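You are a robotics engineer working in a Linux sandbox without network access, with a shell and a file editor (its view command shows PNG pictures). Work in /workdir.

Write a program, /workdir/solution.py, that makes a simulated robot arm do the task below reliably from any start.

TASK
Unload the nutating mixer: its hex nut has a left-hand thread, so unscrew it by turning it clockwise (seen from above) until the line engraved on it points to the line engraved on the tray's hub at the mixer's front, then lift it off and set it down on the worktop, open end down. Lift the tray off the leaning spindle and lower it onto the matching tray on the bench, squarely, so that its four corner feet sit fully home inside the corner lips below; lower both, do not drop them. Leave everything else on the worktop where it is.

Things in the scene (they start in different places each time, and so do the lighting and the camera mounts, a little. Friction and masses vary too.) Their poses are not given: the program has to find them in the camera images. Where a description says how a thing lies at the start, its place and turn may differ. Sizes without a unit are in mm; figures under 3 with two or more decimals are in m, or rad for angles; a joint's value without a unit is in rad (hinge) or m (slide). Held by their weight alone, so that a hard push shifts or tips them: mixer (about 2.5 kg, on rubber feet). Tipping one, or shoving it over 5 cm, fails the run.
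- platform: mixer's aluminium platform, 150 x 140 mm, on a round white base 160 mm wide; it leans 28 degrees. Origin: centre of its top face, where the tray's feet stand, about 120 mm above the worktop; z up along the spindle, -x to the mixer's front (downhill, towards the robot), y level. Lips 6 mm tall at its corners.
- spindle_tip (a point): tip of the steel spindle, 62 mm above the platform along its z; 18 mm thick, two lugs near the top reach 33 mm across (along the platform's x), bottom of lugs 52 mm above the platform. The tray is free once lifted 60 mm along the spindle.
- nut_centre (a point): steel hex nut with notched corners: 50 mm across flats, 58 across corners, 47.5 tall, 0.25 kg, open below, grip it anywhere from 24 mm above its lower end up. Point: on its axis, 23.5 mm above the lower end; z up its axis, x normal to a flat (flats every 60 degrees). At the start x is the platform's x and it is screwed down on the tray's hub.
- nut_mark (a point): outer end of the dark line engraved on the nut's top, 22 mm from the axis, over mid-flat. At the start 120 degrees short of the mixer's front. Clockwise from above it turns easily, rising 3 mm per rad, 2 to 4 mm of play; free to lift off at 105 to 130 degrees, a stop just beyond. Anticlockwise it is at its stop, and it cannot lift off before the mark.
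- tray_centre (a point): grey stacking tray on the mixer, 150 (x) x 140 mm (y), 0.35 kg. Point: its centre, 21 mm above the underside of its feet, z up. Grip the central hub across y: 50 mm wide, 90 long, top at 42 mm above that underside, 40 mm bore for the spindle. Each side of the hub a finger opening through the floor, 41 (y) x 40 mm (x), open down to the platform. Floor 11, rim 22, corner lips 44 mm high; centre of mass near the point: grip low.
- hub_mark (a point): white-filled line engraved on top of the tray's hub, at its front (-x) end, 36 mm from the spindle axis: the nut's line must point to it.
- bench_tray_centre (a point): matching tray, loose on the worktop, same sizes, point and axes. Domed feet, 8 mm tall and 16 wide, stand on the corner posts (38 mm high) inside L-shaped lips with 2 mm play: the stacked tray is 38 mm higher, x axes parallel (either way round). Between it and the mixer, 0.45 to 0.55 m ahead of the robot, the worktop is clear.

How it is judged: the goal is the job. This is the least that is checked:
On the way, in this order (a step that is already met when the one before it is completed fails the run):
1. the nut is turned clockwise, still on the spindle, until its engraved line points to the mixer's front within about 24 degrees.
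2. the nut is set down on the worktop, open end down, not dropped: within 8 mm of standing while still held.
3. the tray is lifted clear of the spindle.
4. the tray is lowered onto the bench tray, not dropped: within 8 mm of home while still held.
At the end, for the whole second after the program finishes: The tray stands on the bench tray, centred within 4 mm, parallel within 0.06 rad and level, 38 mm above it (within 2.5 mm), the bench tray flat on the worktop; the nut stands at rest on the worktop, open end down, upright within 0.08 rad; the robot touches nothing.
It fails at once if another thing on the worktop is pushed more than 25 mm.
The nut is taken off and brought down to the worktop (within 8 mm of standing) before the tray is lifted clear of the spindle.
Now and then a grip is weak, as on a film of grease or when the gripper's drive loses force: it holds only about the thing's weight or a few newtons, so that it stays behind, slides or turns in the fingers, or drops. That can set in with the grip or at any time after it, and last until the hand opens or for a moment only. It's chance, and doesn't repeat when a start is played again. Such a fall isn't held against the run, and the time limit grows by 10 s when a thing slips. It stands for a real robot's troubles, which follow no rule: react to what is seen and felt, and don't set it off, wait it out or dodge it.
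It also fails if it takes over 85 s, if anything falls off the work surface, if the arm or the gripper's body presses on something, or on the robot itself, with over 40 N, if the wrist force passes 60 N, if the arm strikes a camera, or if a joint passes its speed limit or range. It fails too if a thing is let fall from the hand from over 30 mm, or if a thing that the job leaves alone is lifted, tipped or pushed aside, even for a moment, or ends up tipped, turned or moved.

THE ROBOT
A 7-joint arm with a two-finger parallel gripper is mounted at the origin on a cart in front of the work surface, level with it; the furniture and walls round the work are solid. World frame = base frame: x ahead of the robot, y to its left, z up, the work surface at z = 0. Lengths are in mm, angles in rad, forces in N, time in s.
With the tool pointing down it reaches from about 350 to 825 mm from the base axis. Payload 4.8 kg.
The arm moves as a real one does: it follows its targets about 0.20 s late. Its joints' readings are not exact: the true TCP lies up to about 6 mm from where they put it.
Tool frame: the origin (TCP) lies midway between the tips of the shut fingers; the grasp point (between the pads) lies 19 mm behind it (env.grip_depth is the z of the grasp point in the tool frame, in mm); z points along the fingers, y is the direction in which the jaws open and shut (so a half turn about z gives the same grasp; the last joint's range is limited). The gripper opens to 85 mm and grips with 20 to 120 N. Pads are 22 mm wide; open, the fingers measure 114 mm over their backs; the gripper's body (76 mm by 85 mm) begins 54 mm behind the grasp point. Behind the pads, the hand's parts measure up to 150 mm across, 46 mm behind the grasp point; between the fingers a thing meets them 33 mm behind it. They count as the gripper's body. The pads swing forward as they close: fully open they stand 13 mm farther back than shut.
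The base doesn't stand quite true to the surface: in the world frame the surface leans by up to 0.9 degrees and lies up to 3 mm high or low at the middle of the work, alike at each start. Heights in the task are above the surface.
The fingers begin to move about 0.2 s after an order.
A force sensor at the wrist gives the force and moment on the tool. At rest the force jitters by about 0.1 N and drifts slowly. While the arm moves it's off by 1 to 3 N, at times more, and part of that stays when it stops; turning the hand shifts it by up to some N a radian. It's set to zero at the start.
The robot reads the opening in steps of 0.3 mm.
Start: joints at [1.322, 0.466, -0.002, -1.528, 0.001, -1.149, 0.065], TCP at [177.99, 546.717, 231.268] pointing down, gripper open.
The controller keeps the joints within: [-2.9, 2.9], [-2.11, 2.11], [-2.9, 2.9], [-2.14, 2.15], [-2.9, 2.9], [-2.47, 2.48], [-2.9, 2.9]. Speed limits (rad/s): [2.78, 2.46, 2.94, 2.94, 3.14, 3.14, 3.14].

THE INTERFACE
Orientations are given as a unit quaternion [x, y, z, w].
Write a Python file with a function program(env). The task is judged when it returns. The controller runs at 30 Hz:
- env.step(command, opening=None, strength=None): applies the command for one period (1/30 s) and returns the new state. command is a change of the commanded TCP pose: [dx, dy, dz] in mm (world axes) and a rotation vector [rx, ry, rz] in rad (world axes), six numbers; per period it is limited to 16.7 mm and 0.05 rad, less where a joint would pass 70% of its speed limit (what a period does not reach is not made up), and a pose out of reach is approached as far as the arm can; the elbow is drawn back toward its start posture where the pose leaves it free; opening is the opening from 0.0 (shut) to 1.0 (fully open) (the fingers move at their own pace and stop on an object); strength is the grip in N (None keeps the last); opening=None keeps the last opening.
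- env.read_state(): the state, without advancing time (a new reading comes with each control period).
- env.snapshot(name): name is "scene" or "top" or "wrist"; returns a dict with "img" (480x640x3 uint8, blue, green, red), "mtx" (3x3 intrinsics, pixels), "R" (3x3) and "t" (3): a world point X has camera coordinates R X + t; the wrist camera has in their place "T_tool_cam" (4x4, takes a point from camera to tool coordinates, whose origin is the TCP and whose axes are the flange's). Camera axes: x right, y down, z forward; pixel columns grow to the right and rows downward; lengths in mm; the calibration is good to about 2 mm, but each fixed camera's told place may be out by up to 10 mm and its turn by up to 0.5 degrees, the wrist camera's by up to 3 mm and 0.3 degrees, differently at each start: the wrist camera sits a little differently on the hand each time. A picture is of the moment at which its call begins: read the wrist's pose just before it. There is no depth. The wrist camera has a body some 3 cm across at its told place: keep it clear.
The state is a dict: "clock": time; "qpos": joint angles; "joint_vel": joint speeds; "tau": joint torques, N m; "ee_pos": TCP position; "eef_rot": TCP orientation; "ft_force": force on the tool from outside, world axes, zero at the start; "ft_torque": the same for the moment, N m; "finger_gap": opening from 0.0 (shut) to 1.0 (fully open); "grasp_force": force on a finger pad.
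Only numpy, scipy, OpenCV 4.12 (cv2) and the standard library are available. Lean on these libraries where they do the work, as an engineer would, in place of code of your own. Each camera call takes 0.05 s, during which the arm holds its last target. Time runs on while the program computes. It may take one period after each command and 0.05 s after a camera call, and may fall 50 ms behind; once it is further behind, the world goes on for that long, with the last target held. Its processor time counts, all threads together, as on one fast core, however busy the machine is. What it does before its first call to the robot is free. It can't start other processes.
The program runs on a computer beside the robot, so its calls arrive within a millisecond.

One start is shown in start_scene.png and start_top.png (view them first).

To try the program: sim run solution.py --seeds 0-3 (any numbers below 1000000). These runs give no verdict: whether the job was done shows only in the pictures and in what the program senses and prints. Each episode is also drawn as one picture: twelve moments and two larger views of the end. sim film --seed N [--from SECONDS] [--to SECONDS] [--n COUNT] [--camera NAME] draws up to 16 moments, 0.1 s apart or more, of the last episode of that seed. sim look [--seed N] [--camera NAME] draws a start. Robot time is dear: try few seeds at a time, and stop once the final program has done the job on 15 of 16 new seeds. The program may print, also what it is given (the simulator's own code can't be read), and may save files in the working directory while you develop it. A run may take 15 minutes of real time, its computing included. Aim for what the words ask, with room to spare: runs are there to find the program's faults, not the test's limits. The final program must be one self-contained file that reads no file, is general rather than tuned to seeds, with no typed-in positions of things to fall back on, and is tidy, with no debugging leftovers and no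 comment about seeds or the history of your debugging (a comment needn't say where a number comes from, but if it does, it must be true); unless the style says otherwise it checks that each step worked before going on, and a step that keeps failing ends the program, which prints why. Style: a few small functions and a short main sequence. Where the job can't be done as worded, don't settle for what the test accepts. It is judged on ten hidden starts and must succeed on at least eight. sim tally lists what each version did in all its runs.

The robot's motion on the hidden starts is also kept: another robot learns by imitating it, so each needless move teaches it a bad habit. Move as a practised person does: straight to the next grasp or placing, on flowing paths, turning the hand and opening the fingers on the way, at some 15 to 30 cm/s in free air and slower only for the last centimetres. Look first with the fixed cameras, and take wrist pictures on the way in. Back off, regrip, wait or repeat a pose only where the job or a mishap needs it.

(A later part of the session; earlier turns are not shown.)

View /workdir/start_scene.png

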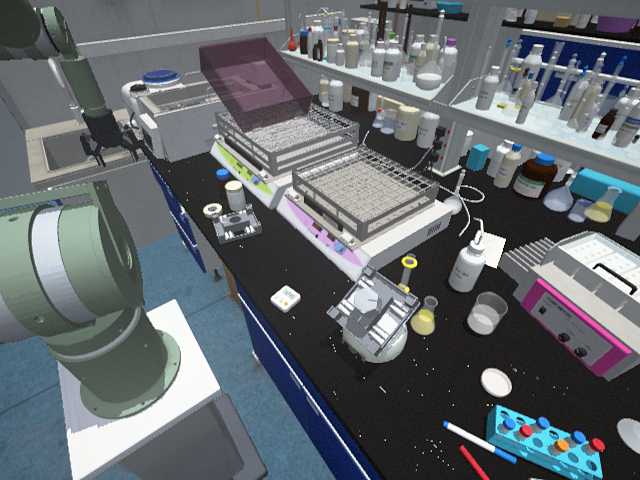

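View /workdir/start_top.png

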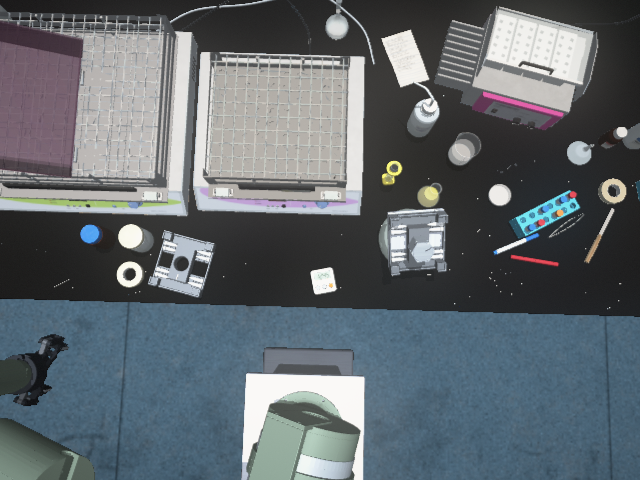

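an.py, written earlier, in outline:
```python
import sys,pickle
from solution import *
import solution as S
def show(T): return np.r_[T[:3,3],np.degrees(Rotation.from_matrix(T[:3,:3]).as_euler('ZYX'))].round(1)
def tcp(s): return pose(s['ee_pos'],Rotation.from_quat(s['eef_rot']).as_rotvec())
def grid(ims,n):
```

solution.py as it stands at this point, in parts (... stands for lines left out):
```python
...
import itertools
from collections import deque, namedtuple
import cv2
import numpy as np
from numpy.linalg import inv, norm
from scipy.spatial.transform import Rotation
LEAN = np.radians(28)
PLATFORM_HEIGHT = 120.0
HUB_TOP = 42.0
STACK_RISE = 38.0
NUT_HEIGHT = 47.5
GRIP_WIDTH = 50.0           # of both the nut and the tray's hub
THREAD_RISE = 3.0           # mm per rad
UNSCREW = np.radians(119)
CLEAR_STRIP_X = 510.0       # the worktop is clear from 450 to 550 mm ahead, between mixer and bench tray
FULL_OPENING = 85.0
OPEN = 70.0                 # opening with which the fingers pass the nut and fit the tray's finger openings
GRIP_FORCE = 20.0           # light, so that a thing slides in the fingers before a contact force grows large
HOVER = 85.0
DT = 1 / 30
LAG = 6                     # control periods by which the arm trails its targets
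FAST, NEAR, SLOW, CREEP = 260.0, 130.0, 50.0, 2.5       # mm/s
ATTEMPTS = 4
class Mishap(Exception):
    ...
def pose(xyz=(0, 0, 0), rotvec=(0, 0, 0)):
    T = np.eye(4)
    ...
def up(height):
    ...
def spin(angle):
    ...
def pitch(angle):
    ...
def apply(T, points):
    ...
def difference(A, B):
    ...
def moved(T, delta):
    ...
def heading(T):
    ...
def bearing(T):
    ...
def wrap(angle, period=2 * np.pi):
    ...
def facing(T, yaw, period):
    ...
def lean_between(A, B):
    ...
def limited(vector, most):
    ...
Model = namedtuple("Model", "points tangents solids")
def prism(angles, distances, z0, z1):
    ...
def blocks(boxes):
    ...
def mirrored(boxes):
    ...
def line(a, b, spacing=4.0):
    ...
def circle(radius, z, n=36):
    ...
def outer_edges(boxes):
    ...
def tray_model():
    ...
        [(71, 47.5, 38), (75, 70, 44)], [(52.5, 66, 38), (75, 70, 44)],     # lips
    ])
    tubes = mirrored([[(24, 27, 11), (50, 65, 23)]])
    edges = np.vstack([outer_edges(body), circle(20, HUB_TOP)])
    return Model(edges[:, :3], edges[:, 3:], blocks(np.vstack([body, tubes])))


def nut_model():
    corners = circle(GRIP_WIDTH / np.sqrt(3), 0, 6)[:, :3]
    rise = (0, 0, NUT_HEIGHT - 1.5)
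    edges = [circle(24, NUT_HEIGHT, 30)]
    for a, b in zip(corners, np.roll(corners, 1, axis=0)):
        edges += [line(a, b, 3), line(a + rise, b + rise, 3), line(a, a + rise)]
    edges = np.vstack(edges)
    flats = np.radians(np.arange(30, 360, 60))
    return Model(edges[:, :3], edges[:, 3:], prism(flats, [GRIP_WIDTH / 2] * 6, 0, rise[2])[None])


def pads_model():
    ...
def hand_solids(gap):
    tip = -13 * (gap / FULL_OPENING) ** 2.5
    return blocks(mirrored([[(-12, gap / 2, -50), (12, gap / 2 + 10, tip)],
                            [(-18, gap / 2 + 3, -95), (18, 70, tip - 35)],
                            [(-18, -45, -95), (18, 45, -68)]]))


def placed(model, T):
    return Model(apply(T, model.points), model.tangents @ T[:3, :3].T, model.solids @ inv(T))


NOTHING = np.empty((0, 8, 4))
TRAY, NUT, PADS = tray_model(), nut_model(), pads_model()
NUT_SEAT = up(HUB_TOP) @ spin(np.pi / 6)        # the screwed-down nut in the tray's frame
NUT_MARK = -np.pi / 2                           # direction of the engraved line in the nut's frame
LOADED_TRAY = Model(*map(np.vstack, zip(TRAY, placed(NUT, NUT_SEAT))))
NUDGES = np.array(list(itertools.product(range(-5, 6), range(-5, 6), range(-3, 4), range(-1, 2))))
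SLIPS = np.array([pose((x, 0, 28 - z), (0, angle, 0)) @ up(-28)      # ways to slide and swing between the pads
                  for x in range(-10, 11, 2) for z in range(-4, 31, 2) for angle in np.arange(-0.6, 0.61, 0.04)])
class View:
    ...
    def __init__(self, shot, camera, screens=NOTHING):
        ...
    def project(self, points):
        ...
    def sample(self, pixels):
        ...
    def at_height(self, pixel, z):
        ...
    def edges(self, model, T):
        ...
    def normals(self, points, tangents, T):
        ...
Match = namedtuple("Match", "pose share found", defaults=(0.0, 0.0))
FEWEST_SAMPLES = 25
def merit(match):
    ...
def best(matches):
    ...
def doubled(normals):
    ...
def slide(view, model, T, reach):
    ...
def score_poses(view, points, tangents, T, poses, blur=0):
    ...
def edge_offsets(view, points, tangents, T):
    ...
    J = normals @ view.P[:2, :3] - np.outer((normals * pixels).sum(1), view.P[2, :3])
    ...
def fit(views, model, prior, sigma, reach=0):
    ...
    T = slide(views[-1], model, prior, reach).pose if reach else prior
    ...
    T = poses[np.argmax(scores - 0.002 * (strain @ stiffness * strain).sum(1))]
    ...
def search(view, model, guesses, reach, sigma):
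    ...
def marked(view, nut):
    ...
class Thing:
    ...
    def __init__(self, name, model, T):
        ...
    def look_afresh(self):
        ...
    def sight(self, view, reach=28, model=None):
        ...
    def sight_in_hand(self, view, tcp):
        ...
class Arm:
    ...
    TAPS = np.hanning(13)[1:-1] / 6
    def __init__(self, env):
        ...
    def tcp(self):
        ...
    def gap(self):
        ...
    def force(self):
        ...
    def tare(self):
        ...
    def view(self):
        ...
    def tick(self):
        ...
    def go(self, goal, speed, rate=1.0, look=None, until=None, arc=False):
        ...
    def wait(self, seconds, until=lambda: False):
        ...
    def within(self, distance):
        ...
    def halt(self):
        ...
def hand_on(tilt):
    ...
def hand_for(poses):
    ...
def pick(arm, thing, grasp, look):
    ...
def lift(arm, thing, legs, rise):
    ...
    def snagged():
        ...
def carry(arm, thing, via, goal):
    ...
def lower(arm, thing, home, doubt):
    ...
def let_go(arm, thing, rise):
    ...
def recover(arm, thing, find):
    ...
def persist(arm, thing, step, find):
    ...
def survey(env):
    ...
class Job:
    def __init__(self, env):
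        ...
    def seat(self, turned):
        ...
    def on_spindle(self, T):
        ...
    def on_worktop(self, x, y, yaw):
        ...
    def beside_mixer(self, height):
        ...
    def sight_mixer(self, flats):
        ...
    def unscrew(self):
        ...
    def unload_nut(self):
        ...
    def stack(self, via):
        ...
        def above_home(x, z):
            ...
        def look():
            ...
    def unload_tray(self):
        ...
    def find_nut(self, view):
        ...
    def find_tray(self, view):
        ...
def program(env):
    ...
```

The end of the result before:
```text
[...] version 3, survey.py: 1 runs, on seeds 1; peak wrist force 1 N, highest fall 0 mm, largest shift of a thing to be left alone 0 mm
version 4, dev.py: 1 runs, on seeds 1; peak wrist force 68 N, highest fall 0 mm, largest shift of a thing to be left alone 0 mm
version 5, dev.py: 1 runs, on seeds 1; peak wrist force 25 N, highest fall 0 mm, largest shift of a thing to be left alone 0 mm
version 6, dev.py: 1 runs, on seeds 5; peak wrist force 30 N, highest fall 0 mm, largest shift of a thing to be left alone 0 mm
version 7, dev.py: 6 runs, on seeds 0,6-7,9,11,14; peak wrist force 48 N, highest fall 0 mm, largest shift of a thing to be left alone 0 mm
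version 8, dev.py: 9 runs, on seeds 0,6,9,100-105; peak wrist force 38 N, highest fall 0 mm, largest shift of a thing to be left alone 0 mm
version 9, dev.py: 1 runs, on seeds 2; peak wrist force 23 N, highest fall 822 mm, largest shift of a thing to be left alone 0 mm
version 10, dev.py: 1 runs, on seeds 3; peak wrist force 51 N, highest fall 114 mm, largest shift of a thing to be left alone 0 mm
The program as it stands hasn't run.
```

```bash
cd /workdir && python3 an.py 2 f 5 16; ls data | head -60
```

View /workdir/a.png

```text
4 6.75 NUT 0.26 28 [449.8 303.4 156.2 -41.4 -26.6  11.6] d [-0.8  2.2 -0.4 -1.  -1.   0.1]
4 6.75 NUT 0.28 29 [448.1 304.4 153.9 -42.1 -28.8  12. ] d [-0.   1.  -1.2  0.4  0.7  0.3]
5 7.43 NUT 0.26 28 [446.5 305.4 167.  -46.  -24.1  13.8] d [-0.1 -1.2 -2.8  0.  -0.1 -0.1]
5 7.43 NUT 0.31 35 [448.  310.2 152.4 -47.3 -31.6  14.3] d [ 0.4  0.7 -4.2 -0.8 -0.4  0.3]
6 8.98 NUT 0.16 17 [462.8 120.5 124.8 -19.6  -4.8   0.6] d [ 0.1 -1.2  3.   0.1  0.3 -0.3]
6 8.98 NUT 0.29 18 [451.3 125.2 131.5 -19.   22.3   0.7] d [ 1.4 -0.9  3.7  0.  -0.   0. ]
7 9.43 NUT 0.17 18 [502.6  97.1  47.8 -14.4   0.7  -0.6] d [ 0.6 -1.3  2.3  0.1  0.2 -0.2]
7 9.43 NUT 0.2 12 [490.1 101.   54.4 -14.5  30.4  -0.7] d [ 1.6 -0.9  1.1  0.   0.1 -0. ]
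run_0.pkl
run_1.pkl
run_100.pkl
run_101.pkl
run_102.pkl
run_103.pkl
run_104.pkl
run_105.pkl
run_11.pkl
run_14.pkl
run_2.pkl
run_3.pkl
run_5.pkl
run_6.pkl
run_7.pkl
run_9.pkl
start_0.pkl
start_1.pkl
start_10.pkl
start_11.pkl
start_12.pkl
start_13.pkl
start_14.pkl
start_15.pkl
start_2.pkl
start_3.pkl
start_4.pkl
start_5.pkl
start_6.pkl
start_7.pkl
start_8.pkl
start_9.pkl
survey.pkl
```

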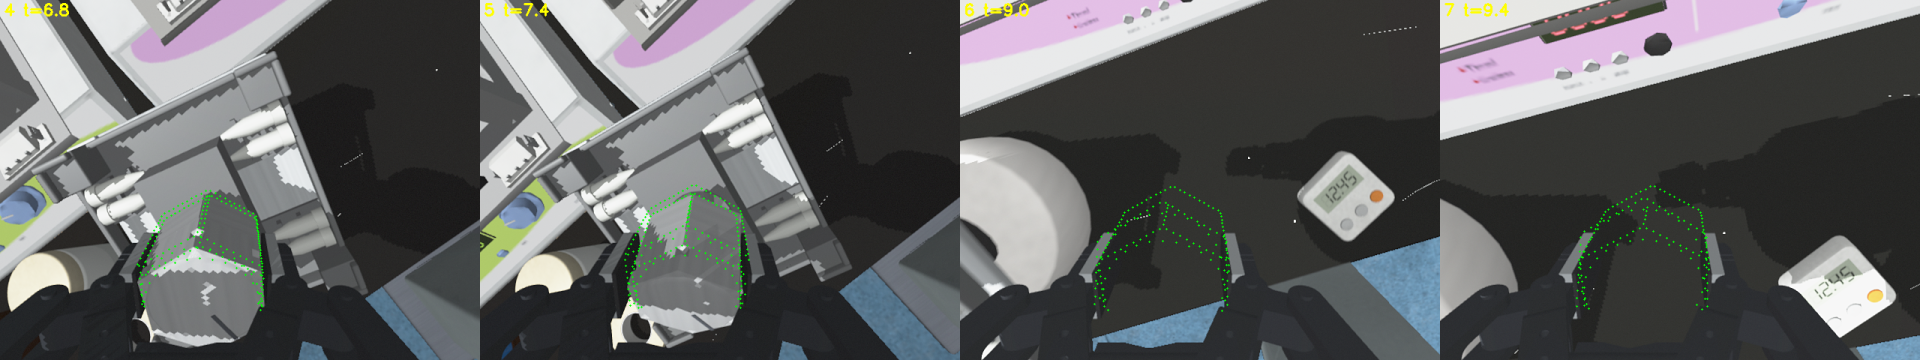

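```bash
cd /workdir && cat > t20.py <<'E'
from an import *
ims=[]
for s in [0,6,9,100,101,102,103,104,105,2]:
    L=load(s);seen=set();row=[]
    for i,n,cam,scr,prior,m,sg in L['fits']:
        if n=='NUT' and sg[1]==1.5 and i not in seen:
            seen.add(i);row.append(round(m[1],2))
            if len(seen) in(2,4):
                sh=L['shots'][i][2];im=cv2.resize(sh['img'][230:,140:420],None,fx=1.4,fy=1.4);v=View(sh,cam,scr)
                for x in (v.project(apply(m[0],v.edges(NUT,m[0])[0]))-(140,230))*1.4: cv2.circle(im,tuple(np.rint(x).astype(int)),1,(0,255,0),-1)
                ims.append(im)
    print(s,row)
cv2.imwrite('a.png',grid(ims,5))
E
python3 t20.py
```

View /workdir/a.png

```text
0 [np.float64(0.54), np.float64(0.56), np.float64(0.62), np.float64(0.5)]
6 [np.float64(0.59), np.float64(0.61), np.float64(0.63), np.float64(0.61)]
9 [np.float64(0.57), np.float64(0.58), np.float64(0.68), np.float64(0.67)]
100 [np.float64(0.63), np.float64(0.61), np.float64(0.65), np.float64(0.63)]
101 [np.float64(0.42), np.float64(0.44), np.float64(0.59), np.float64(0.6)]
102 [np.float64(0.57), np.float64(0.58), np.float64(0.66), np.float64(0.7)]
103 [np.float64(0.29), np.float64(0.42), np.float64(0.59), np.float64(0.6)]
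104 [np.float64(0.45), np.float64(0.5), np.float64(0.68), np.float64(0.63)]
105 [np.float64(0.56), np.float64(0.57), np.float64(0.67), np.float64(0.63)]
2 [np.float64(0.26), np.float64(0.26), np.float64(0.16), np.float64(0.17)]
```

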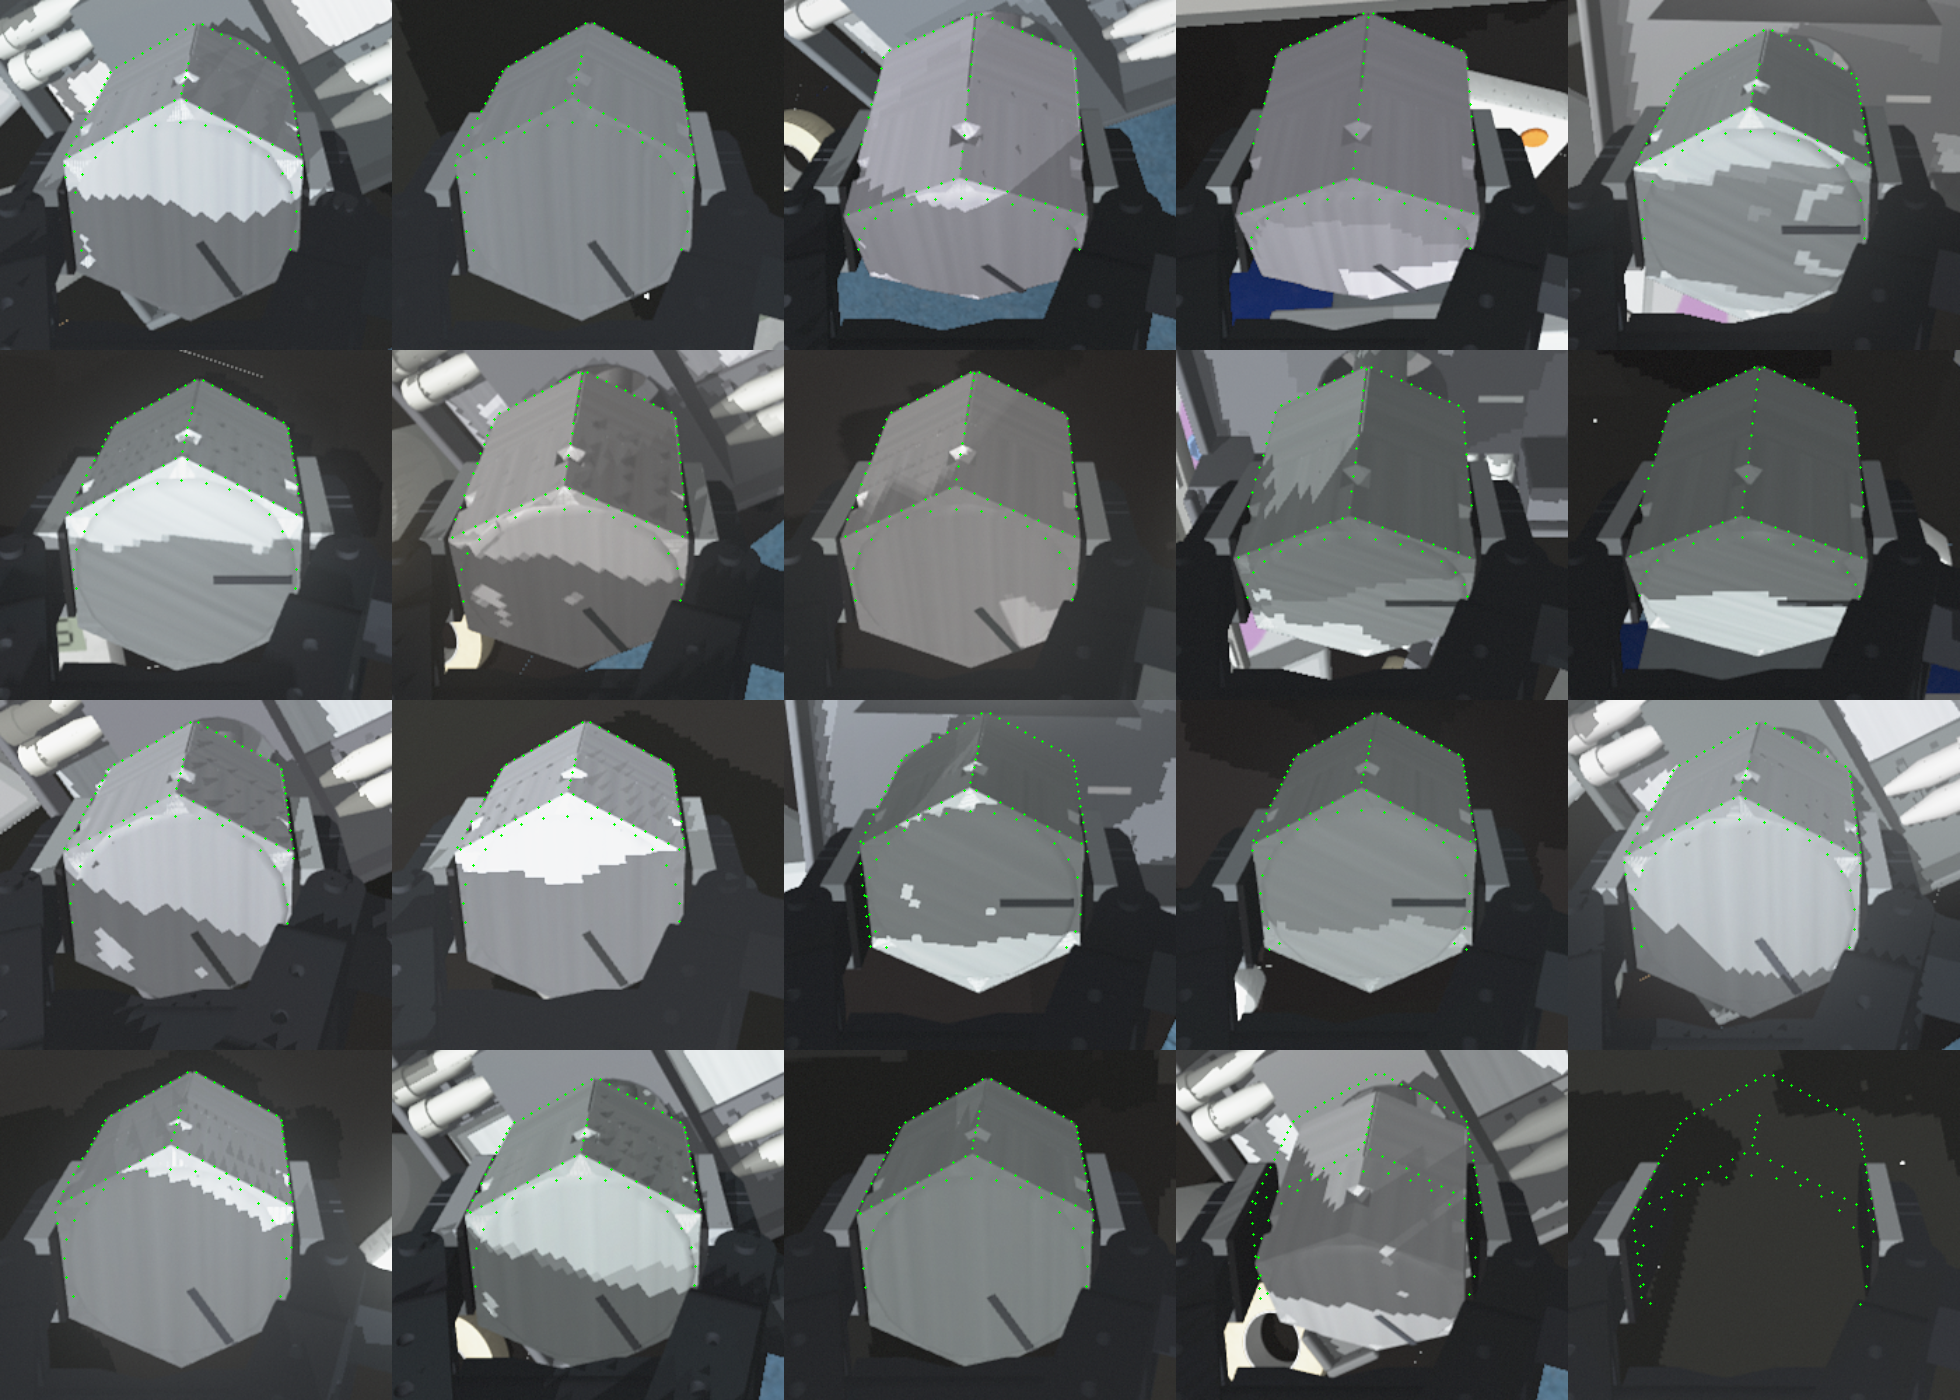

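```bash
cd /workdir && python3 - <<'E'
h=open('head.py').read()
h=h.replace('''def nut_model():
    corners = circle(GRIP_WIDTH / np.sqrt(3), 0, 6)[:, :3]
    rise = (0, 0, NUT_HEIGHT - 1.5)
    edges = [circle(24, NUT_HEIGHT, 30)]
''','''def nut_model(engraved):
    corners = circle(GRIP_WIDTH / np.sqrt(3), 0, 6)[:, :3]
    rise = (0, 0, NUT_HEIGHT - 1.5)
    edges = [circle(24, NUT_HEIGHT, 18)]
    if engraved:        # the line runs along -y
        edges += [line((x, -5, NUT_HEIGHT), (x, -22, NUT_HEIGHT), 1.5) for x in (-0.9, 0.9)]
''')
h=h.replace('[(-18, -45, -95), (18, 45, -68)]','[(-22, -45, -110), (22, 45, -85)]')
open('head.py','w').write(h)
t=open('tail.py').read()
t=t.replace("TRAY, NUT, PADS = tray_model(), nut_model(), pads_model()","TRAY, NUT, ENGRAVED_NUT, PADS = tray_model(), nut_model(False), nut_model(True), pads_model()")
open('tail.py','w').write(t)
E
cat head.py tail.py > solution.py
cat > t21.py <<'E'
from an import *
ims=[]
for s in [0,6,9,100,101,102,103,104,105,2]:
    L=load(s);seen=set();row=[];th=None
    for i,n,cam,scr,prior,m,sg in L['fits']:
        if n=='NUT' and sg[1]==1.5 and i not in seen:
            seen.add(i);_,st,sh=L['shots'][i];T=tcp(st);v=View(sh,cam,hand_solids(st['finger_gap']*85)@inv(T))
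            if th is None:
                mk=marked(v,m[0]); 
                if mk is None: print('nomark');mk=m[0]@spin(-np.pi/3)
                k=round(heading(inv(m[0])@mk)/(np.pi/3))
                th=Thing('nut',placed(ENGRAVED_NUT,spin(k*np.pi/3)),prior);th.held=inv(T)@prior;h0=th.held
            q=[];f0=S.fit
            def f(*a,**k): r=f0(*a,**k);q.append(round(float(r.share),2));return r
            S.fit=f;th.sight_in_hand(v,T);S.fit=f0
            print(s,i,q,(difference(h0,th.held)*[1,1,1,57,57,57]).round(1))
            if len(seen) in(1,2):
                im=cv2.resize(sh['img'][230:,140:420],None,fx=1.4,fy=1.4)
                for x in (v.project(apply(th.pose,v.edges(th.model,th.pose)[0]))-(140,230))*1.4: cv2.circle(im,tuple(np.rint(x).astype(int)),1,(0,255,0),-1)
                ims.append(im)
cv2.imwrite('a.png',grid(ims,5))
E
python3 t21.py
```

View /workdir/a.png

```text
0 4 [0.61] [ 0.2 -0.  -0.2 -0.  -0.2  0. ]
0 5 [0.63] [ 0.   0.  -0.1 -0.1 -0.3  0.1]
0 6 [0.65] [ 0.4 -0.1 -0.1 -0.1 -0.   0.1]
0 7 [0.62] [ 0.5 -0.  -0.3 -0.1  0.   0. ]
6 4 [0.62] [-0.1 -0.1 -0.3  0.  -0.   0.2]
6 5 [0.65] [-0.1 -0.1 -0.3  0.  -0.   0.2]
6 6 [0.61] [ 0.1 -0.1 -0.5  0.1 -0.   0.3]
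6 7 [0.66] [ 0.1 -0.1 -0.5  0.1 -0.   0.3]
9 5 [0.59] [ 0.1 -0.  -0.7 -0.1  0.   0.1]
9 6 [0.6] [ 0.   0.  -0.6 -0.1  0.   0.1]
9 7 [0.68] [ 0.2 -0.1 -0.8 -0.1  0.1  0.1]
9 8 [0.68] [ 0.2 -0.1 -0.8 -0.1  0.   0.1]
100 4 [0.64] [ 0.4 -0.1 -1.2 -0.   0.1 -0.1]
100 5 [0.61] [ 0.4 -0.1 -1.2 -0.   0.2 -0.1]
100 6 [0.58] [ 0.5 -0.2 -1.2 -0.   0.2 -0.1]
100 7 [0.66] [ 0.5 -0.2 -1.2 -0.   0.3 -0.1]
101 5 [0.5, 0.5] [ 0.  -0.  -0.5  0.  -0.3  0.3]
101 6 [0.51, 0.51] [ 0.3 -0.1 -0.6 -0.1 -0.2  0.2]
101 7 [0.54, 0.54] [ 0.2 -0.1 -0.5  0.  -0.3  0.5]
101 8 [0.63] [ 0.3 -0.  -0.5  0.  -0.2  0.6]
102 4 [0.59] [ 0.2 -0.  -0.5 -0.1  0.1  0. ]
102 5 [0.61] [ 0.1 -0.1 -0.5 -0.  -0.1  0. ]
102 6 [0.69] [ 0.1 -0.2 -0.4 -0.  -0.1  0. ]
102 7 [0.71] [ 0.2 -0.1 -0.6 -0.1 -0.1  0. ]
nomark
103 5 [0.34, 0.47] [ 4.6  0.   2.  -0.   1.6 -0.1]
103 6 [0.49, 0.49] [ 3.8  0.   7.1 -0.1  2.2 -0.2]
103 7 [0.59] [ 3.9 -0.   7.1 -0.1  2.3 -0.2]
103 8 [0.59] [ 3.9 -0.   7.  -0.2  2.3 -0.2]
104 4 [0.55] [ 0.3  0.  -0.1 -0.1 -0.3  0.1]
104 5 [0.59] [-0.   0.1  0.1 -0.2 -0.5  0. ]
104 6 [0.67] [ 0.4  0.   0.  -0.2 -0.3  0.1]
104 7 [0.7] [ 0.4  0.1 -0.2 -0.3 -0.3 -0. ]
105 4 [0.62] [ 0.4 -0.  -0.5 -0.1 -0.2 -0.2]
105 5 [0.61] [ 0.3  0.  -0.5 -0.2 -0.3 -0.3]
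105 6 [0.64] [ 0.7 -0.1 -0.8 -0.2 -0.1 -0.3]
105 7 [0.69] [ 0.8 -0.1 -0.8 -0.2  0.  -0.3]
2 4 [0.26, 0.31] [0. 0. 0. 0. 0. 0.]
2 5 [0.23, 0.37] [-1.8  0.6  7.9 -0.2 22.   0.1]
2 6 [0.11, 0.14] [-1.8  0.6  7.9 -0.2 22.   0.1]
2 7 [0.07, 0.1] [-1.8  0.6  7.9 -0.2 22.   0.1]
```

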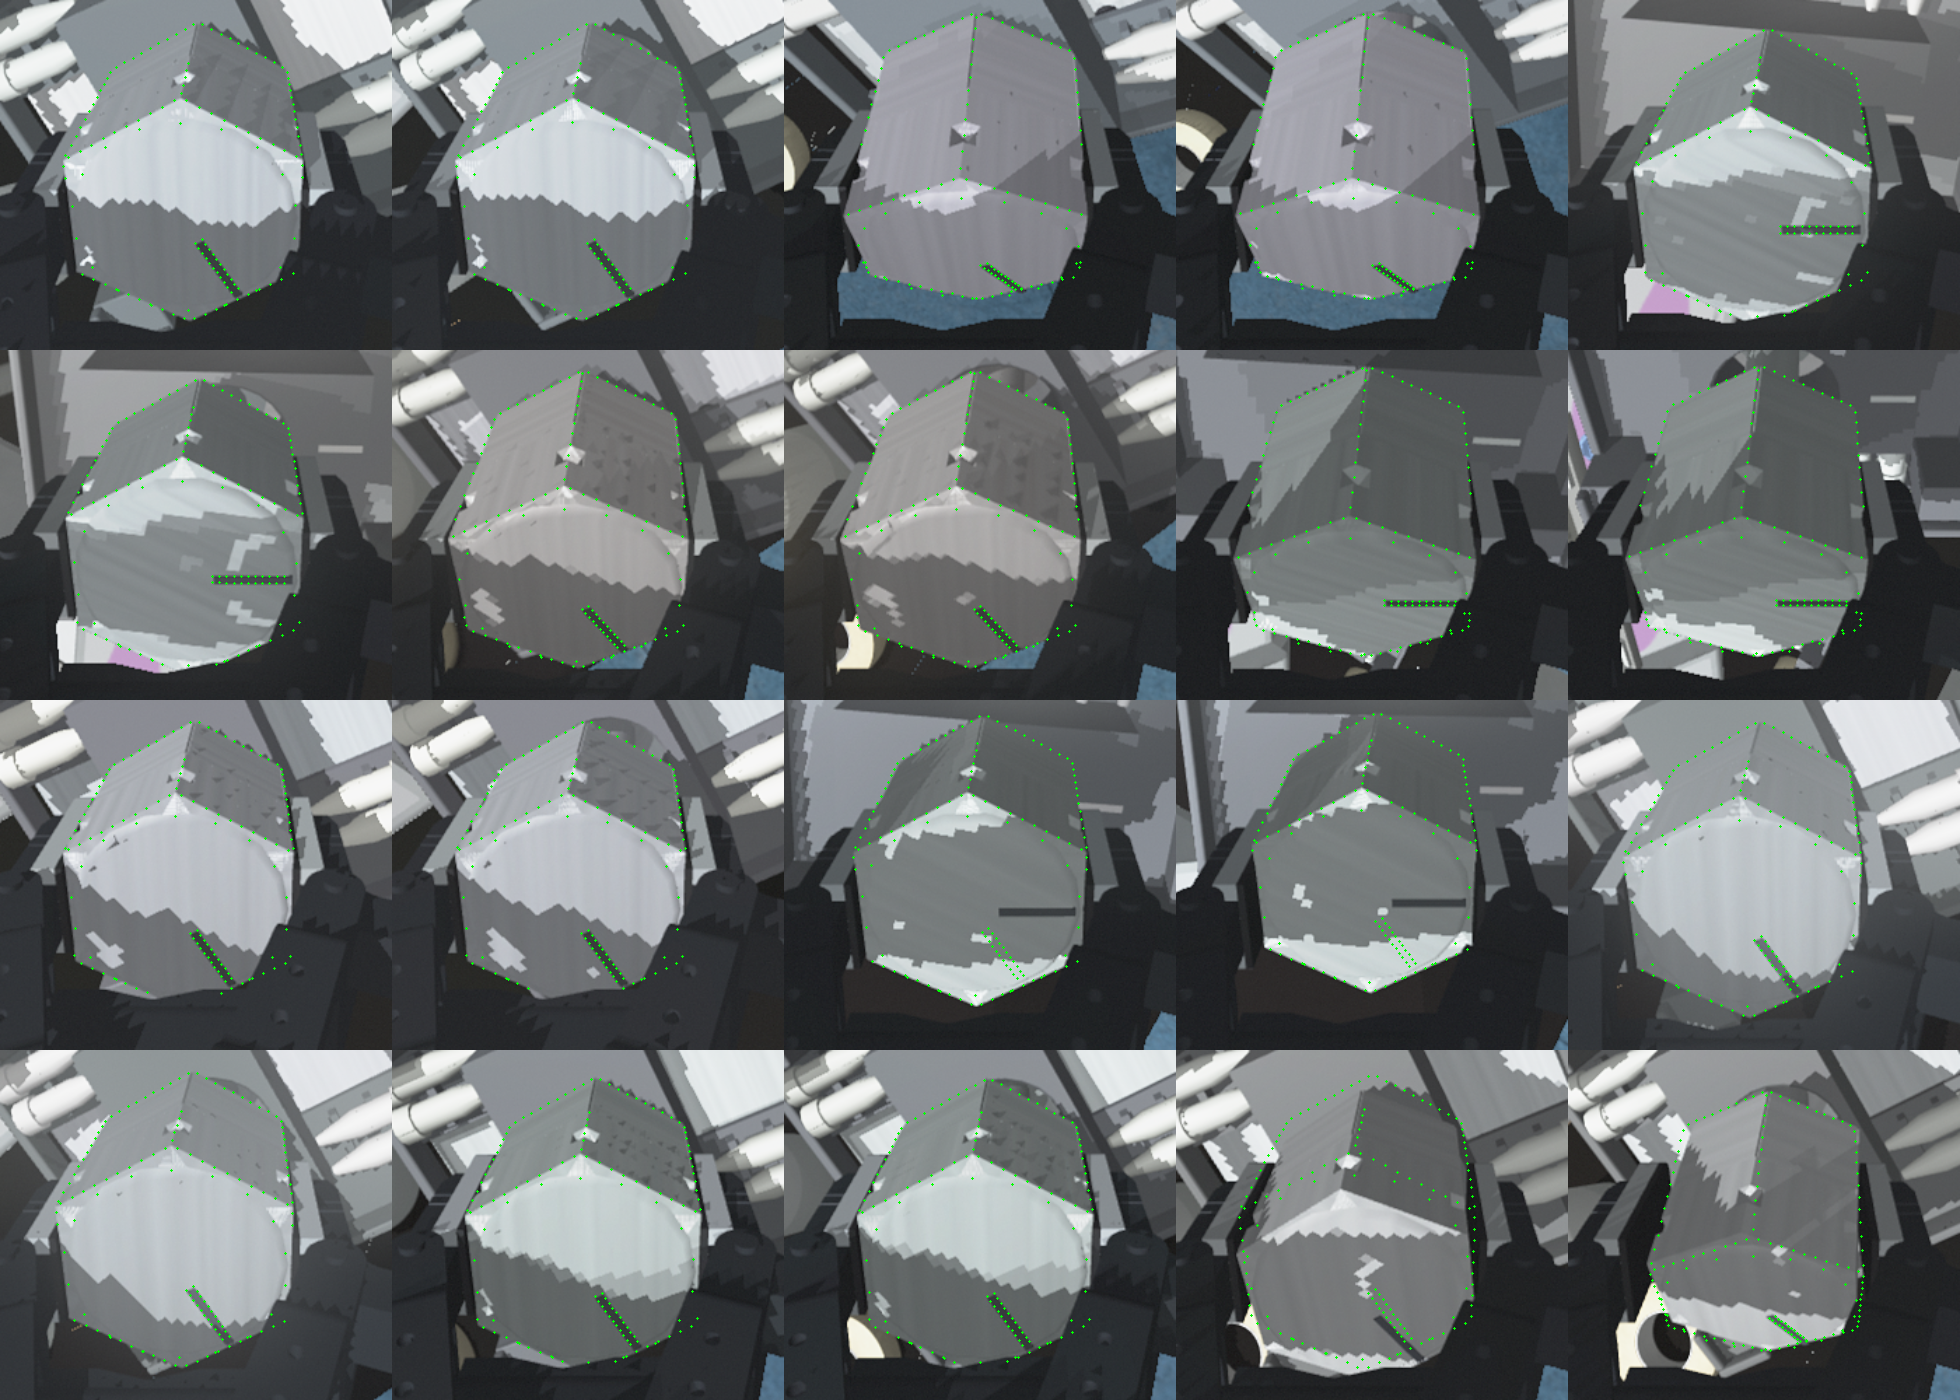

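```bash
cd /workdir && python3 an.py 103 fs 4.2 12 3 | cut -c1-200
```

```text
3 4.55 LOADED_TRAY 0.71 246 [ 436.3 -321.1  113.4   12.1  -27.     0.5] d [ -3.4 -18.5  -6.6   0.2   1.1  -0.3]
4 4.97 LOADED_TRAY 0.67 422 [ 437.  -320.7  114.1   12.2  -27.4    0.5] d [ 0.7  0.5  0.8  0.1 -0.4  0. ]
5 10.22 NUT 0.29 25 [ 411.8 -324.9  160.2  -73.5   -2.6   27.1] d [-0.1 -3.2  2.5 -0.5 -0.3 -0.2]
5 10.22 NUT 0.46 43 [ 414.2 -325.4  155.9  -73.9   -3.3   27.1] d [ 1.2  0.1 -2.  -1.2 -0.4 -0.6]
6 10.9 NUT 0.42 39 [ 414.3 -327.2  164.6  -77.5   -1.8   27.3] d [ 0.6 -0.3 -2.2 -0.5  0.  -0.1]
6 10.9 NUT 0.42 39 [ 414.4 -327.2  164.5  -77.5   -1.9   27.3] d [-0.2 -0.4 -0.6 -0.5  0.  -0.1]
4.22 [ 476. -180.  239.] err [-3.1 -4.8  1.5] trim [-1.   2.5 -0.5] give [0. 0. 0.] F [-0.9 -0.5  1.3] M [-0.06  0.24 -0.  ] gap 69.9 gf 0  [-0.29 -1.89 -0.78 -1.65]
4.32 [ 462. -202.  239.] err [-4.7 -4.   1.5] trim [-1.   2.5 -0.5] give [0. 0. 0.] F [-0.3 -0.7 -0.4] M [-0.08  0.27 -0.02] gap 69.9 gf 0  [-0.29 -1.89 -0.8  -1.73]
4.42 [ 448. -224.  240.] err [-6.6 -2.7  1.4] trim [-1.   2.5 -0.5] give [0. 0. 0.] F [ 0.7 -0.8  0.4] M [-0.06  0.27  0.  ] gap 69.9 gf 0  [-0.3  -1.89 -0.82 -1.81]
4.52 [ 432. -244.  239.] err [-8.4 -1.1  0.4] trim [-0.9  2.6 -0.5] give [0. 0. 0.] F [ 0.7 -1.2 -1.3] M [-0.07  0.3  -0.02] gap 69.9 gf 0  [-0.3  -1.89 -0.85 -1.88]
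4.67 [ 409. -274.  239.] err [-15.8 -10.1   0.1] trim [-0.3  2.9 -0.6] give [0. 0. 0.] F [-1.  -0.7 -0.3] M [-0.1   0.32 -0.02] gap 69.9 gf 0  [-0.31 -1.88 -0.89 -1.98]
4.77 [ 397. -289.  238.] err [-12.   -4.6  -0.5] trim [ 0.9  3.6 -0.5] give [0. 0. 0.] F [-0.2 -0.4 -0. ] M [-0.07  0.34 -0.02] gap 69.9 gf 0  [-0.31 -1.88 -0.91 -2.03]
4.87 [ 386. -302.  238.] err [-6.7  0.3 -1.1] trim [ 1.4  3.7 -0.5] give [0. 0. 0.] F [ 0.3 -0.7 -0.5] M [-0.07  0.3  -0.01] gap 69.9 gf 0  [-0.31 -1.87 -0.92 -2.08]
4.97 [ 378. -314.  234.] err [-4.6  0.7 -1.5] trim [ 1.4  3.7 -0.5] give [0. 0. 0.] F [-1.1 -1.7 -0.2] M [-0.11  0.36 -0.04] gap 69.9 gf 0  [-0.31 -1.87 -0.93 -2.1 ]
5.12 [ 382. -317.  223.] err [-0.8  3.1 -4.7] trim [ 1.4  3.7 -0.5] give [0. 0. 0.] F [ 0.3  0.8 -0.2] M [-0.05  0.33 -0.02] gap 69.9 gf 0  [-0.28 -1.86 -0.93 -2.13]
5.22 [ 388. -320.  213.] err [ 1.   4.3 -3.3] trim [ 1.4  3.7 -0.5] give [0. 0. 0.] F [2.  1.9 0.3] M [-0.07  0.3  -0.  ] gap 69.9 gf 0  [-0.27 -1.86 -0.91 -2.13]
5.32 [ 394. -323.  202.] err [ 2.   5.3 -2.8] trim [ 1.4  3.7 -0.5] give [0. 0. 0.] F [0.5 1.7 0.4] M [-0.06  0.32  0.  ] gap 69.9 gf 0  [-0.25 -1.86 -0.89 -2.14]
5.42 [ 400. -325.  192.] err [ 3.7  4.2 -1.8] trim [ 1.4  3.6 -0.4] give [0. 0. 0.] F [ 1.3  2.2 -0.2] M [-0.07  0.32  0.  ] gap 69.9 gf 0  [-0.23 -1.86 -0.87 -2.15]
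5.52 [ 407. -328.  184.] err [5.3 1.3 0.9] trim [ 1.4  3.6 -0.4] give [0. 0. 0.] F [2.1 0.7 0.3] M [-0.1   0.27 -0.04] gap 69.9 gf 0  [-0.21 -1.86 -0.85 -2.16]
5.62 [ 411. -326.  175.] err [4.1 1.6 1.6] trim [ 1.4  3.6 -0.4] give [0. 0. 0.] F [0.9 0.8 0.1] M [-0.08  0.3  -0.02] gap 69.9 gf 0  [-0.2  -1.87 -0.83 -2.17]
5.72 [ 412. -324.  168.] err [2.3 3.2 0.8] trim [ 1.3  3.6 -0.5] give [0. 0. 0.] F [0.4 2.4 0.6] M [-0.06  0.32  0.  ] gap 69.9 gf 0  [-0.18 -1.88 -0.81 -2.18]
5.82 [ 414. -323.  164.] err [1.8 3.7 0.9] trim [ 1.3  3.5 -0.5] give [0. 0. 0.] F [ 0.8  1.2 -0.1] M [-0.07  0.31 -0.01] gap 69.9 gf 0  [-0.17 -1.88 -0.8  -2.18]
5.92 [ 416. -323.  161.] err [1.6 3.6 1.6] trim [ 1.2  3.4 -0.5] give [0. 0. 0.] F [0.7 1.6 0.3] M [-0.08  0.3  -0.02] gap 69.9 gf 0  [-0.16 -1.88 -0.79 -2.18]
6.02 [ 416. -322.  160.] err [1.7 3.6 1.5] trim [ 1.2  3.2 -0.6] give [0. 0. 0.] F [1.1 1.4 0.2] M [-0.07  0.3  -0.01] gap 69.9 gf 0  [-0.16 -1.89 -0.79 -2.18]
6.12 [ 417. -322.  159.] err [2.1 3.8 0.8] trim [ 1.   3.  -0.7] give [0. 0. 0.] F [0.9 1.3 0.2] M [-0.08  0.3  -0.01] gap 69.9 gf 0  [-0.15 -1.89 -0.79 -2.18]
6.22 [ 417. -322.  159.] err [2.5 4.  0.2] trim [ 0.9  2.7 -0.7] give [0. 0. 0.] F [0.7 1.1 0.7] M [-0.08  0.3  -0.02] gap 69.9 gf 0  [-0.15 -1.89 -0.78 -2.18]
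6.32 [ 417. -322.  158.] err [ 2.3  3.9 -0.5] trim [ 0.7  2.5 -0.7] give [0. 0. 0.] F [1.3 1.4 0.3] M [-0.07  0.31 -0.02] gap 69.9 gf 0  [-0.14 -1.89 -0.78 -2.18]
6.42 [ 416. -322.  157.] err [ 1.3  3.7 -1.4] trim [ 0.6  2.2 -0.7] give [0. 0. 0.] F [0.9 1.6 0.3] M [-0.07  0.3  -0.  ] gap 69.9 gf 0  [-0.14 -1.89 -0.78 -2.17]
6.52 [ 415. -322.  157.] err [ 0.8  3.5 -2. ] trim [ 0.5  2.  -0.5] give [0. 0. 0.] F [1.4 1.7 0.2] M [-0.07  0.3  -0.01] gap 69.9 gf 0  [-0.13 -1.89 -0.78 -2.17]
6.62 [ 415. -323.  157.] err [ 0.6  3.2 -1.7] trim [ 0.5  1.7 -0.4] give [0. 0. 0.] F [ 1.1  1.2 -0.3] M [-0.08  0.31 -0.02] gap 69.9 gf 0  [-0.13 -1.89 -0.78 -2.17]
6.72 [ 415. -323.  158.] err [ 0.7  2.6 -0.7] trim [ 0.4  1.5 -0.3] give [0. 0. 0.] F [1.  0.9 0.1] M [-0.07  0.32 -0.01] gap 69.9 gf 0  [-0.12 -1.89 -0.78 -2.17]
6.82 [ 415. -324.  159.] err [0.8 2.2 0.3] trim [ 0.4  1.3 -0.3] give [0. 0. 0.] F [ 0.3  0.  -0.3] M [-0.07  0.31 -0.01] gap 69.9 gf 0 S [-0.12 -1.9  -0.78 -2.17]
6.92 [ 415. -324.  159.] err [0.8 1.8 0.7] trim [ 0.3  1.2 -0.3] give [0. 0. 0.] F [ 0.5  0.4 -0.4] M [-0.06  0.31 -0.01] gap 69.9 gf 0 S [-0.12 -1.9  -0.78 -2.17]
7.02 [ 415. -324.  159.] err [0.6 1.7 0.6] trim [ 0.2  1.  -0.3] give [0. 0. 0.] F [ 0.9  0.3 -0.4] M [-0.06  0.3  -0.  ] gap 66.6 gf 0 S [-0.11 -1.9  -0.78 -2.16]
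7.12 [ 415. -324.  159.] err [0.5 1.6 0.4] trim [ 0.2  0.9 -0.3] give [0. 0. 0.] F [ 0.3  0.5 -0.2] M [-0.08  0.31 -0.01] gap 52.2 gf 0 S [-0.11 -1.9  -0.78 -2.16]
7.22 [ 415. -325.  159.] err [0.6 1.3 0.5] trim [ 0.1  0.7 -0.3] give [-0.   0.   0.2] F [0.6 0.7 3.4] M [0.05 0.01 0.02] gap 49.5 gf 25 S [-0.1  -1.9  -0.78 -2.16]
7.32 [ 415. -325.  159.] err [0.6 1.2 0.5] trim [ 0.1  0.6 -0.3] give [0.  0.  0.2] F [2.4 0.8 1.9] M [ 0.07 -0.09  0.03] gap 49.5 gf 24 S [-0.1  -1.9  -0.77 -2.16]
7.42 [ 415. -325.  159.] err [0.4 1.2 0.4] trim [ 0.1  0.5 -0.3] give [0.1 0.  0.2] F [ 2.4  0.4 -0.8] M [-0.09  0.08 -0.03] gap 49.5 gf 23 S [-0.1  -1.9  -0.77 -2.14]
7.52 [ 415. -325.  159.] err [0.5 1.2 0.3] trim [ 0.1  0.5 -0.3] give [0.1 0.  0.2] F [ 1.4  1.  -0.4] M [-0.07  0.2  -0.  ] gap 49.5 gf 13 S [-0.1  -1.9  -0.77 -2.11]
7.62 [ 414. -326.  159.] err [-0.5  0.4 -0.1] trim [ 0.1  0.5 -0.3] give [0.1 0.  0.2] F [ 1.1 -0.2 -0.3] M [-0.08  0.11 -0.02] gap 49.5 gf 12 S [-0.1  -1.9  -0.77 -2.06]
7.72 [ 412. -327.  159.] err [-2.5 -0.8 -0.4] trim [ 0.1  0.5 -0.3] give [0.1 0.  0.2] F [ 1.7 -0.1 -1.3] M [-0.1   0.16 -0.04] gap 49.5 gf 12 S [-0.11 -1.9  -0.77 -1.99]
7.82 [ 410. -327.  159.] err [-4.1 -1.  -0.5] trim [ 0.1  0.5 -0.3] give [0.1 0.  0.2] F [ 1.6 -0.9  0.4] M [-0.23  0.1  -0.12] gap 49.5 gf 11 S [-0.12 -1.9  -0.78 -1.92]
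7.92 [ 409. -326.  160.] err [-4.5  0.1 -0.2] trim [ 0.1  0.5 -0.3] give [0.1 0.  0.2] F [ 1.2 -0.7  0.5] M [-0.26  0.12 -0.13] gap 49.5 gf 11 S [-0.13 -1.9  -0.78 -1.85]
8.02 [ 409. -325.  160.] err [-5.   0.6 -0.3] trim [ 0.1  0.5 -0.3] give [ 0.1 -0.   0.2] F [ 2.  -2.3  0. ] M [-0.42  0.05 -0.22] gap 49.5 gf 11 S [-0.14 -1.9  -0.78 -1.78]
8.12 [ 409. -325.  160.] err [-5.   0.7 -0.2] trim [ 0.1  0.5 -0.3] give [ 0.1 -0.   0.2] F [ 0.4 -1.5 -1. ] M [-0.25  0.27 -0.11] gap 49.5 gf 11 S [-0.15 -1.9  -0.78 -1.71]
8.22 [ 409. -326.  160.] err [-5.   0.7 -0.4] trim [ 0.1  0.5 -0.3] give [ 0.1 -0.   0.2] F [ 0.2 -1.3  0. ] M [-0.26  0.31 -0.11] gap 49.5 gf 11 S [-0.15 -1.89 -0.79 -1.64]
8.32 [ 408. -325.  160.] err [-5.1  0.7 -0.6] trim [ 0.1  0.5 -0.3] give [ 0.1 -0.   0.2] F [-0.1 -1.  -0.9] M [-0.25  0.36 -0.11] gap 49.5 gf 12 S [-0.16 -1.89 -0.79 -1.57]
8.42 [ 408. -325.  161.] err [-5.2  0.8 -0.6] trim [ 0.1  0.5 -0.3] give [ 0.1 -0.   0.2] F [-0.  -1.1 -0.4] M [-0.2   0.38 -0.07] gap 49.5 gf 12 S [-0.17 -1.89 -0.79 -1.5 ]
8.52 [ 408. -325.  161.] err [-5.1  0.9 -0.6] trim [ 0.1  0.5 -0.3] give [ 0.1 -0.   0.2] F [ 0.3  0.1 -0.9] M [-0.17  0.38 -0.05] gap 49.5 gf 12 S [-0.17 -1.89 -0.79 -1.42]
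8.62 [ 408. -325.  161.] err [-5.1  0.9 -0.7] trim [ 0.1  0.5 -0.3] give [ 0.1 -0.   0.2] F [-0.  -0.1 -1.7] M [-0.12  0.38 -0.05] gap 49.5 gf 12 S [-0.18 -1.89 -0.79 -1.35]
8.72 [ 408. -325.  161.] err [-5.1  1.  -0.7] trim [ 0.1  0.5 -0.3] give [ 0.1 -0.   0.2] F [-0.2  0.  -1. ] M [-0.11  0.34 -0.04] gap 49.5 gf 12 S [-0.19 -1.89 -0.8  -1.28]
8.82 [ 408. -325.  161.] err [-5.1  1.  -0.7] trim [ 0.1  0.5 -0.3] give [ 0.1 -0.   0.2] F [ 0.4  1.2 -1.7] M [-0.07  0.32 -0.01] gap 49.5 gf 12 S [-0.19 -1.88 -0.8  -1.21]
8.92 [ 408. -325.  162.] err [-5.1  0.9 -0.6] trim [ 0.1  0.5 -0.3] give [ 0.1 -0.   0.2] F [-0.4  0.4 -0.9] M [-0.11  0.3  -0.04] gap 49.5 gf 12 S [-0.2  -1.88 -0.8  -1.13]
9.02 [ 408. -325.  162.] err [-5.1  1.  -0.6] trim [ 0.1  0.5 -0.3] give [ 0.1 -0.   0.2] F [0.4 0.5 0.3] M [-0.02  0.28  0.02] gap 49.5 gf 12 S [-0.2  -1.88 -0.8  -1.06]
9.12 [ 408. -325.  162.] err [-5.   1.2 -0.6] trim [ 0.2  0.5 -0.3] give [ 0.1 -0.   0.2] F [-0.1  2.1 -0.3] M [0.2  0.2  0.13] gap 49.5 gf 13 S [-0.21 -1.88 -0.8  -0.99]
9.22 [ 408. -325.  162.] err [-5.   1.4 -0.6] trim [ 0.2  0.5 -0.3] give [0.1 0.  0.2] F [0.8 3.3 0.6] M [0.41 0.09 0.24] gap 49.5 gf 13 S [-0.21 -1.88 -0.81 -0.92]
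9.32 [ 408. -325.  162.] err [-4.8  1.7 -0.6] trim [ 0.2  0.5 -0.3] give [0.2 0.1 0.2] F [0.8 4.4 1.1] M [ 0.6  -0.06  0.33] gap 49.5 gf 13 S [-0.22 -1.88 -0.81 -0.84]
9.42 [ 408. -325.  163.] err [-4.7  1.9 -0.6] trim [ 0.2  0.5 -0.3] give [0.2 0.2 0.2] F [1.5 4.6 0.2] M [ 0.73 -0.2   0.37] gap 49.5 gf 13 S [-0.22 -1.88 -0.81 -0.77]
9.52 [ 408. -324.  163.] err [-4.6  2.  -0.6] trim [ 0.2  0.5 -0.3] give [0.2 0.4 0.3] F [2.6 4.3 1.2] M [ 0.83 -0.39  0.39] gap 49.5 gf 13 S [-0.23 -1.87 -0.81 -0.7 ]
9.62 [ 408. -324.  163.] err [-4.4  2.1 -0.6] trim [ 0.2  0.5 -0.3] give [0.3 0.5 0.3] F [2.8 5.  2.1] M [ 0.86 -0.57  0.4 ] gap 49.5 gf 13 S [-0.23 -1.87 -0.81 -0.62]
9.72 [ 408. -324.  163.] err [-4.3  2.  -0.5] trim [ 0.2  0.5 -0.3] give [0.4 0.7 0.4] F [3.9 6.2 2.4] M [ 0.85 -0.74  0.4 ] gap 49.5 gf 13 S [-0.23 -1.87 -0.81 -0.55]
9.82 [ 408. -324.  164.] err [-4.1  2.  -0.4] trim [ 0.2  0.5 -0.3] give [0.6 0.9 0.5] F [4.4 4.8 3.2] M [ 0.81 -0.86  0.36] gap 49.5 gf 13 S [-0.24 -1.87 -0.82 -0.48]
9.92 [ 408. -324.  164.] err [-4.   1.9 -0.4] trim [ 0.2  0.5 -0.3] give [0.8 1.1 0.6] F [5.7 5.2 2.4] M [ 0.75 -0.96  0.32] gap 49.5 gf 13 S [-0.24 -1.87 -0.82 -0.4 ]
10.02 [ 408. -324.  164.] err [-3.9  1.8 -0.3] trim [ 0.2  0.5 -0.3] give [1.  1.3 0.7] F [6.6 4.5 2.6] M [ 0.66 -1.07  0.27] gap 49.5 gf 13 S [-0.24 -1.87 -0.82 -0.33]
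10.12 [ 409. -324.  165.] err [-3.9  1.7 -0.3] trim [ 0.2  0.5 -0.3] give [1.2 1.4 0.8] F [6.2 4.3 2.4] M [ 0.57 -1.12  0.22] gap 49.5 gf 13 S [-0.25 -1.87 -0.82 -0.26]
10.22 [ 409. -324.  165.] err [-3.8  1.5 -0.3] trim [ 0.2  0.5 -0.3] give [1.5 1.6 0.9] F [5.2 3.3 3.8] M [ 0.5  -1.15  0.16] gap 49.5 gf 13 S [-0.25 -1.87 -0.82 -0.19]
10.37 [ 409. -324.  165.] err [-3.9  1.4 -0.6] trim [ 0.2  0.5 -0.3] give [1.7 1.7 1.1] F [6.8 3.1 4.7] M [ 0.43 -1.4   0.11] gap 49.5 gf 12 S [-0.25 -1.87 -0.82 -0.14]
10.47 [ 410. -323.  165.] err [-3.   2.2 -0.9] trim [ 0.3  0.4 -0.3] give [1.8 1.8 1.2] F [-2.   0.1 -0.5] M [-0.1   0.56  0.01] gap 49.5 gf 11 S [-0.24 -1.87 -0.82 -0.13]
10.57 [ 411. -322.  164.] err [-2.2  2.8 -1.7] trim [ 0.4  0.4 -0.3] give [1.8 1.8 1.2] F [-1.3  0.7 -0.6] M [-0.08  0.48  0.01] gap 49.5 gf 11 S [-0.24 -1.87 -0.82 -0.12]
10.67 [ 410. -323.  165.] err [-2.1  2.5 -2.4] trim [ 0.5  0.3 -0.3] give [1.8 1.8 1.2] F [-1.2  0.1 -2.4] M [-0.12  0.53 -0.01] gap 49.5 gf 10 S [-0.23 -1.87 -0.82 -0.11]
10.77 [ 409. -323.  169.] err [-1.8  2.4 -1.9] trim [ 0.5  0.2 -0.3] give [1.8 1.8 1.2] F [-1.   0.7 -2.6] M [-0.08  0.58  0.  ] gap 49.5 gf 12 S [-0.22 -1.87 -0.83 -0.1 ]
10.87 [ 409. -325.  174.] err [-0.6  1.1 -0.1] trim [ 0.5  0.2 -0.3] give [1.8 1.8 1.1] F [-0.2  0.3 -2.5] M [-0.1   0.49 -0.01] gap 49.5 gf 27 S [-0.22 -1.87 -0.83 -0.1 ]
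11.02 [ 407. -326.  181.] err [-0.3 -0.1  3.5] trim [ 0.6  0.2 -0.3] give [1.8 1.8 1.1] F [-0.1  0.3 -2.6] M [-0.08  0.51 -0.01] gap 49.5 gf 27 S [-0.21 -1.87 -0.84 -0.09]
11.12 [ 406. -327.  184.] err [0.2 0.1 2.8] trim [ 0.6  0.2 -0.3] give [1.8 1.7 1. ] F [ 0.   0.2 -2.8] M [-0.11  0.5  -0.01] gap 49.5 gf 27  [-0.21 -1.87 -0.84 -0.08]
11.22 [ 403. -326.  186.] err [-0.4  0.9  1.5] trim [ 0.6  0.2 -0.3] give [1.6 1.6 0.9] F [-0.3  0.5 -2.6] M [-0.11  0.51 -0.01] gap 49.5 gf 27  [-0.2  -1.87 -0.85 -0.08]
11.32 [ 399. -325.  190.] err [-1.4  2.5  0.1] trim [ 0.6  0.2 -0.4] give [1.5 1.4 0.9] F [ 0.3  0.8 -3. ] M [-0.12  0.52 -0.02] gap 49.5 gf 27  [-0.2  -1.87 -0.86 -0.07]
11.42 [ 396. -323.  197.] err [-0.9  2.8 -0.6] trim [ 0.6  0.1 -0.4] give [1.3 1.3 0.8] F [-0.4  1.  -3.1] M [-0.13  0.55 -0.02] gap 49.5 gf 27  [-0.2  -1.87 -0.88 -0.07]
11.52 [ 394. -318.  205.] err [ 1.5 -2.4  2.6] trim [ 0.6  0.1 -0.4] give [1.2 1.2 0.7] F [ 0.3 -1.  -2.7] M [-0.21  0.47 -0.06] gap 49.5 gf 27  [-0.19 -1.87 -0.89 -0.09]
11.62 [ 393. -303.  209.] err [ 3.3 -5.6  5.5] trim [ 0.6  0.2 -0.4] give [1.1 1.1 0.7] F [-1.   1.2 -2.4] M [-0.17  0.45 -0.03] gap 49.5 gf 27  [-0.18 -1.88 -0.9  -0.12]
11.72 [ 391. -284.  209.] err [ 3.6 -5.3  5.9] trim [ 0.5  0.3 -0.6] give [1.  1.  0.6] F [-0.3  0.4 -3.7] M [-0.15  0.43 -0.01] gap 49.5 gf 27  [-0.16 -1.9  -0.9  -0.15]
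11.82 [ 388. -264.  209.] err [ 3.9 -4.8  5.6] trim [ 0.3  0.5 -0.7] give [0.9 0.9 0.5] F [-0.5  0.6 -2.9] M [-0.16  0.39 -0.02] gap 49.5 gf 27  [-0.15 -1.92 -0.91 -0.17]
11.92 [ 386. -245.  209.] err [ 4.4 -4.4  5.4] trim [ 0.2  0.6 -0.9] give [0.8 0.8 0.5] F [-0.5  0.6 -3.3] M [-0.16  0.35 -0.02] gap 49.5 gf 27  [-0.13 -1.94 -0.91 -0.19]
```

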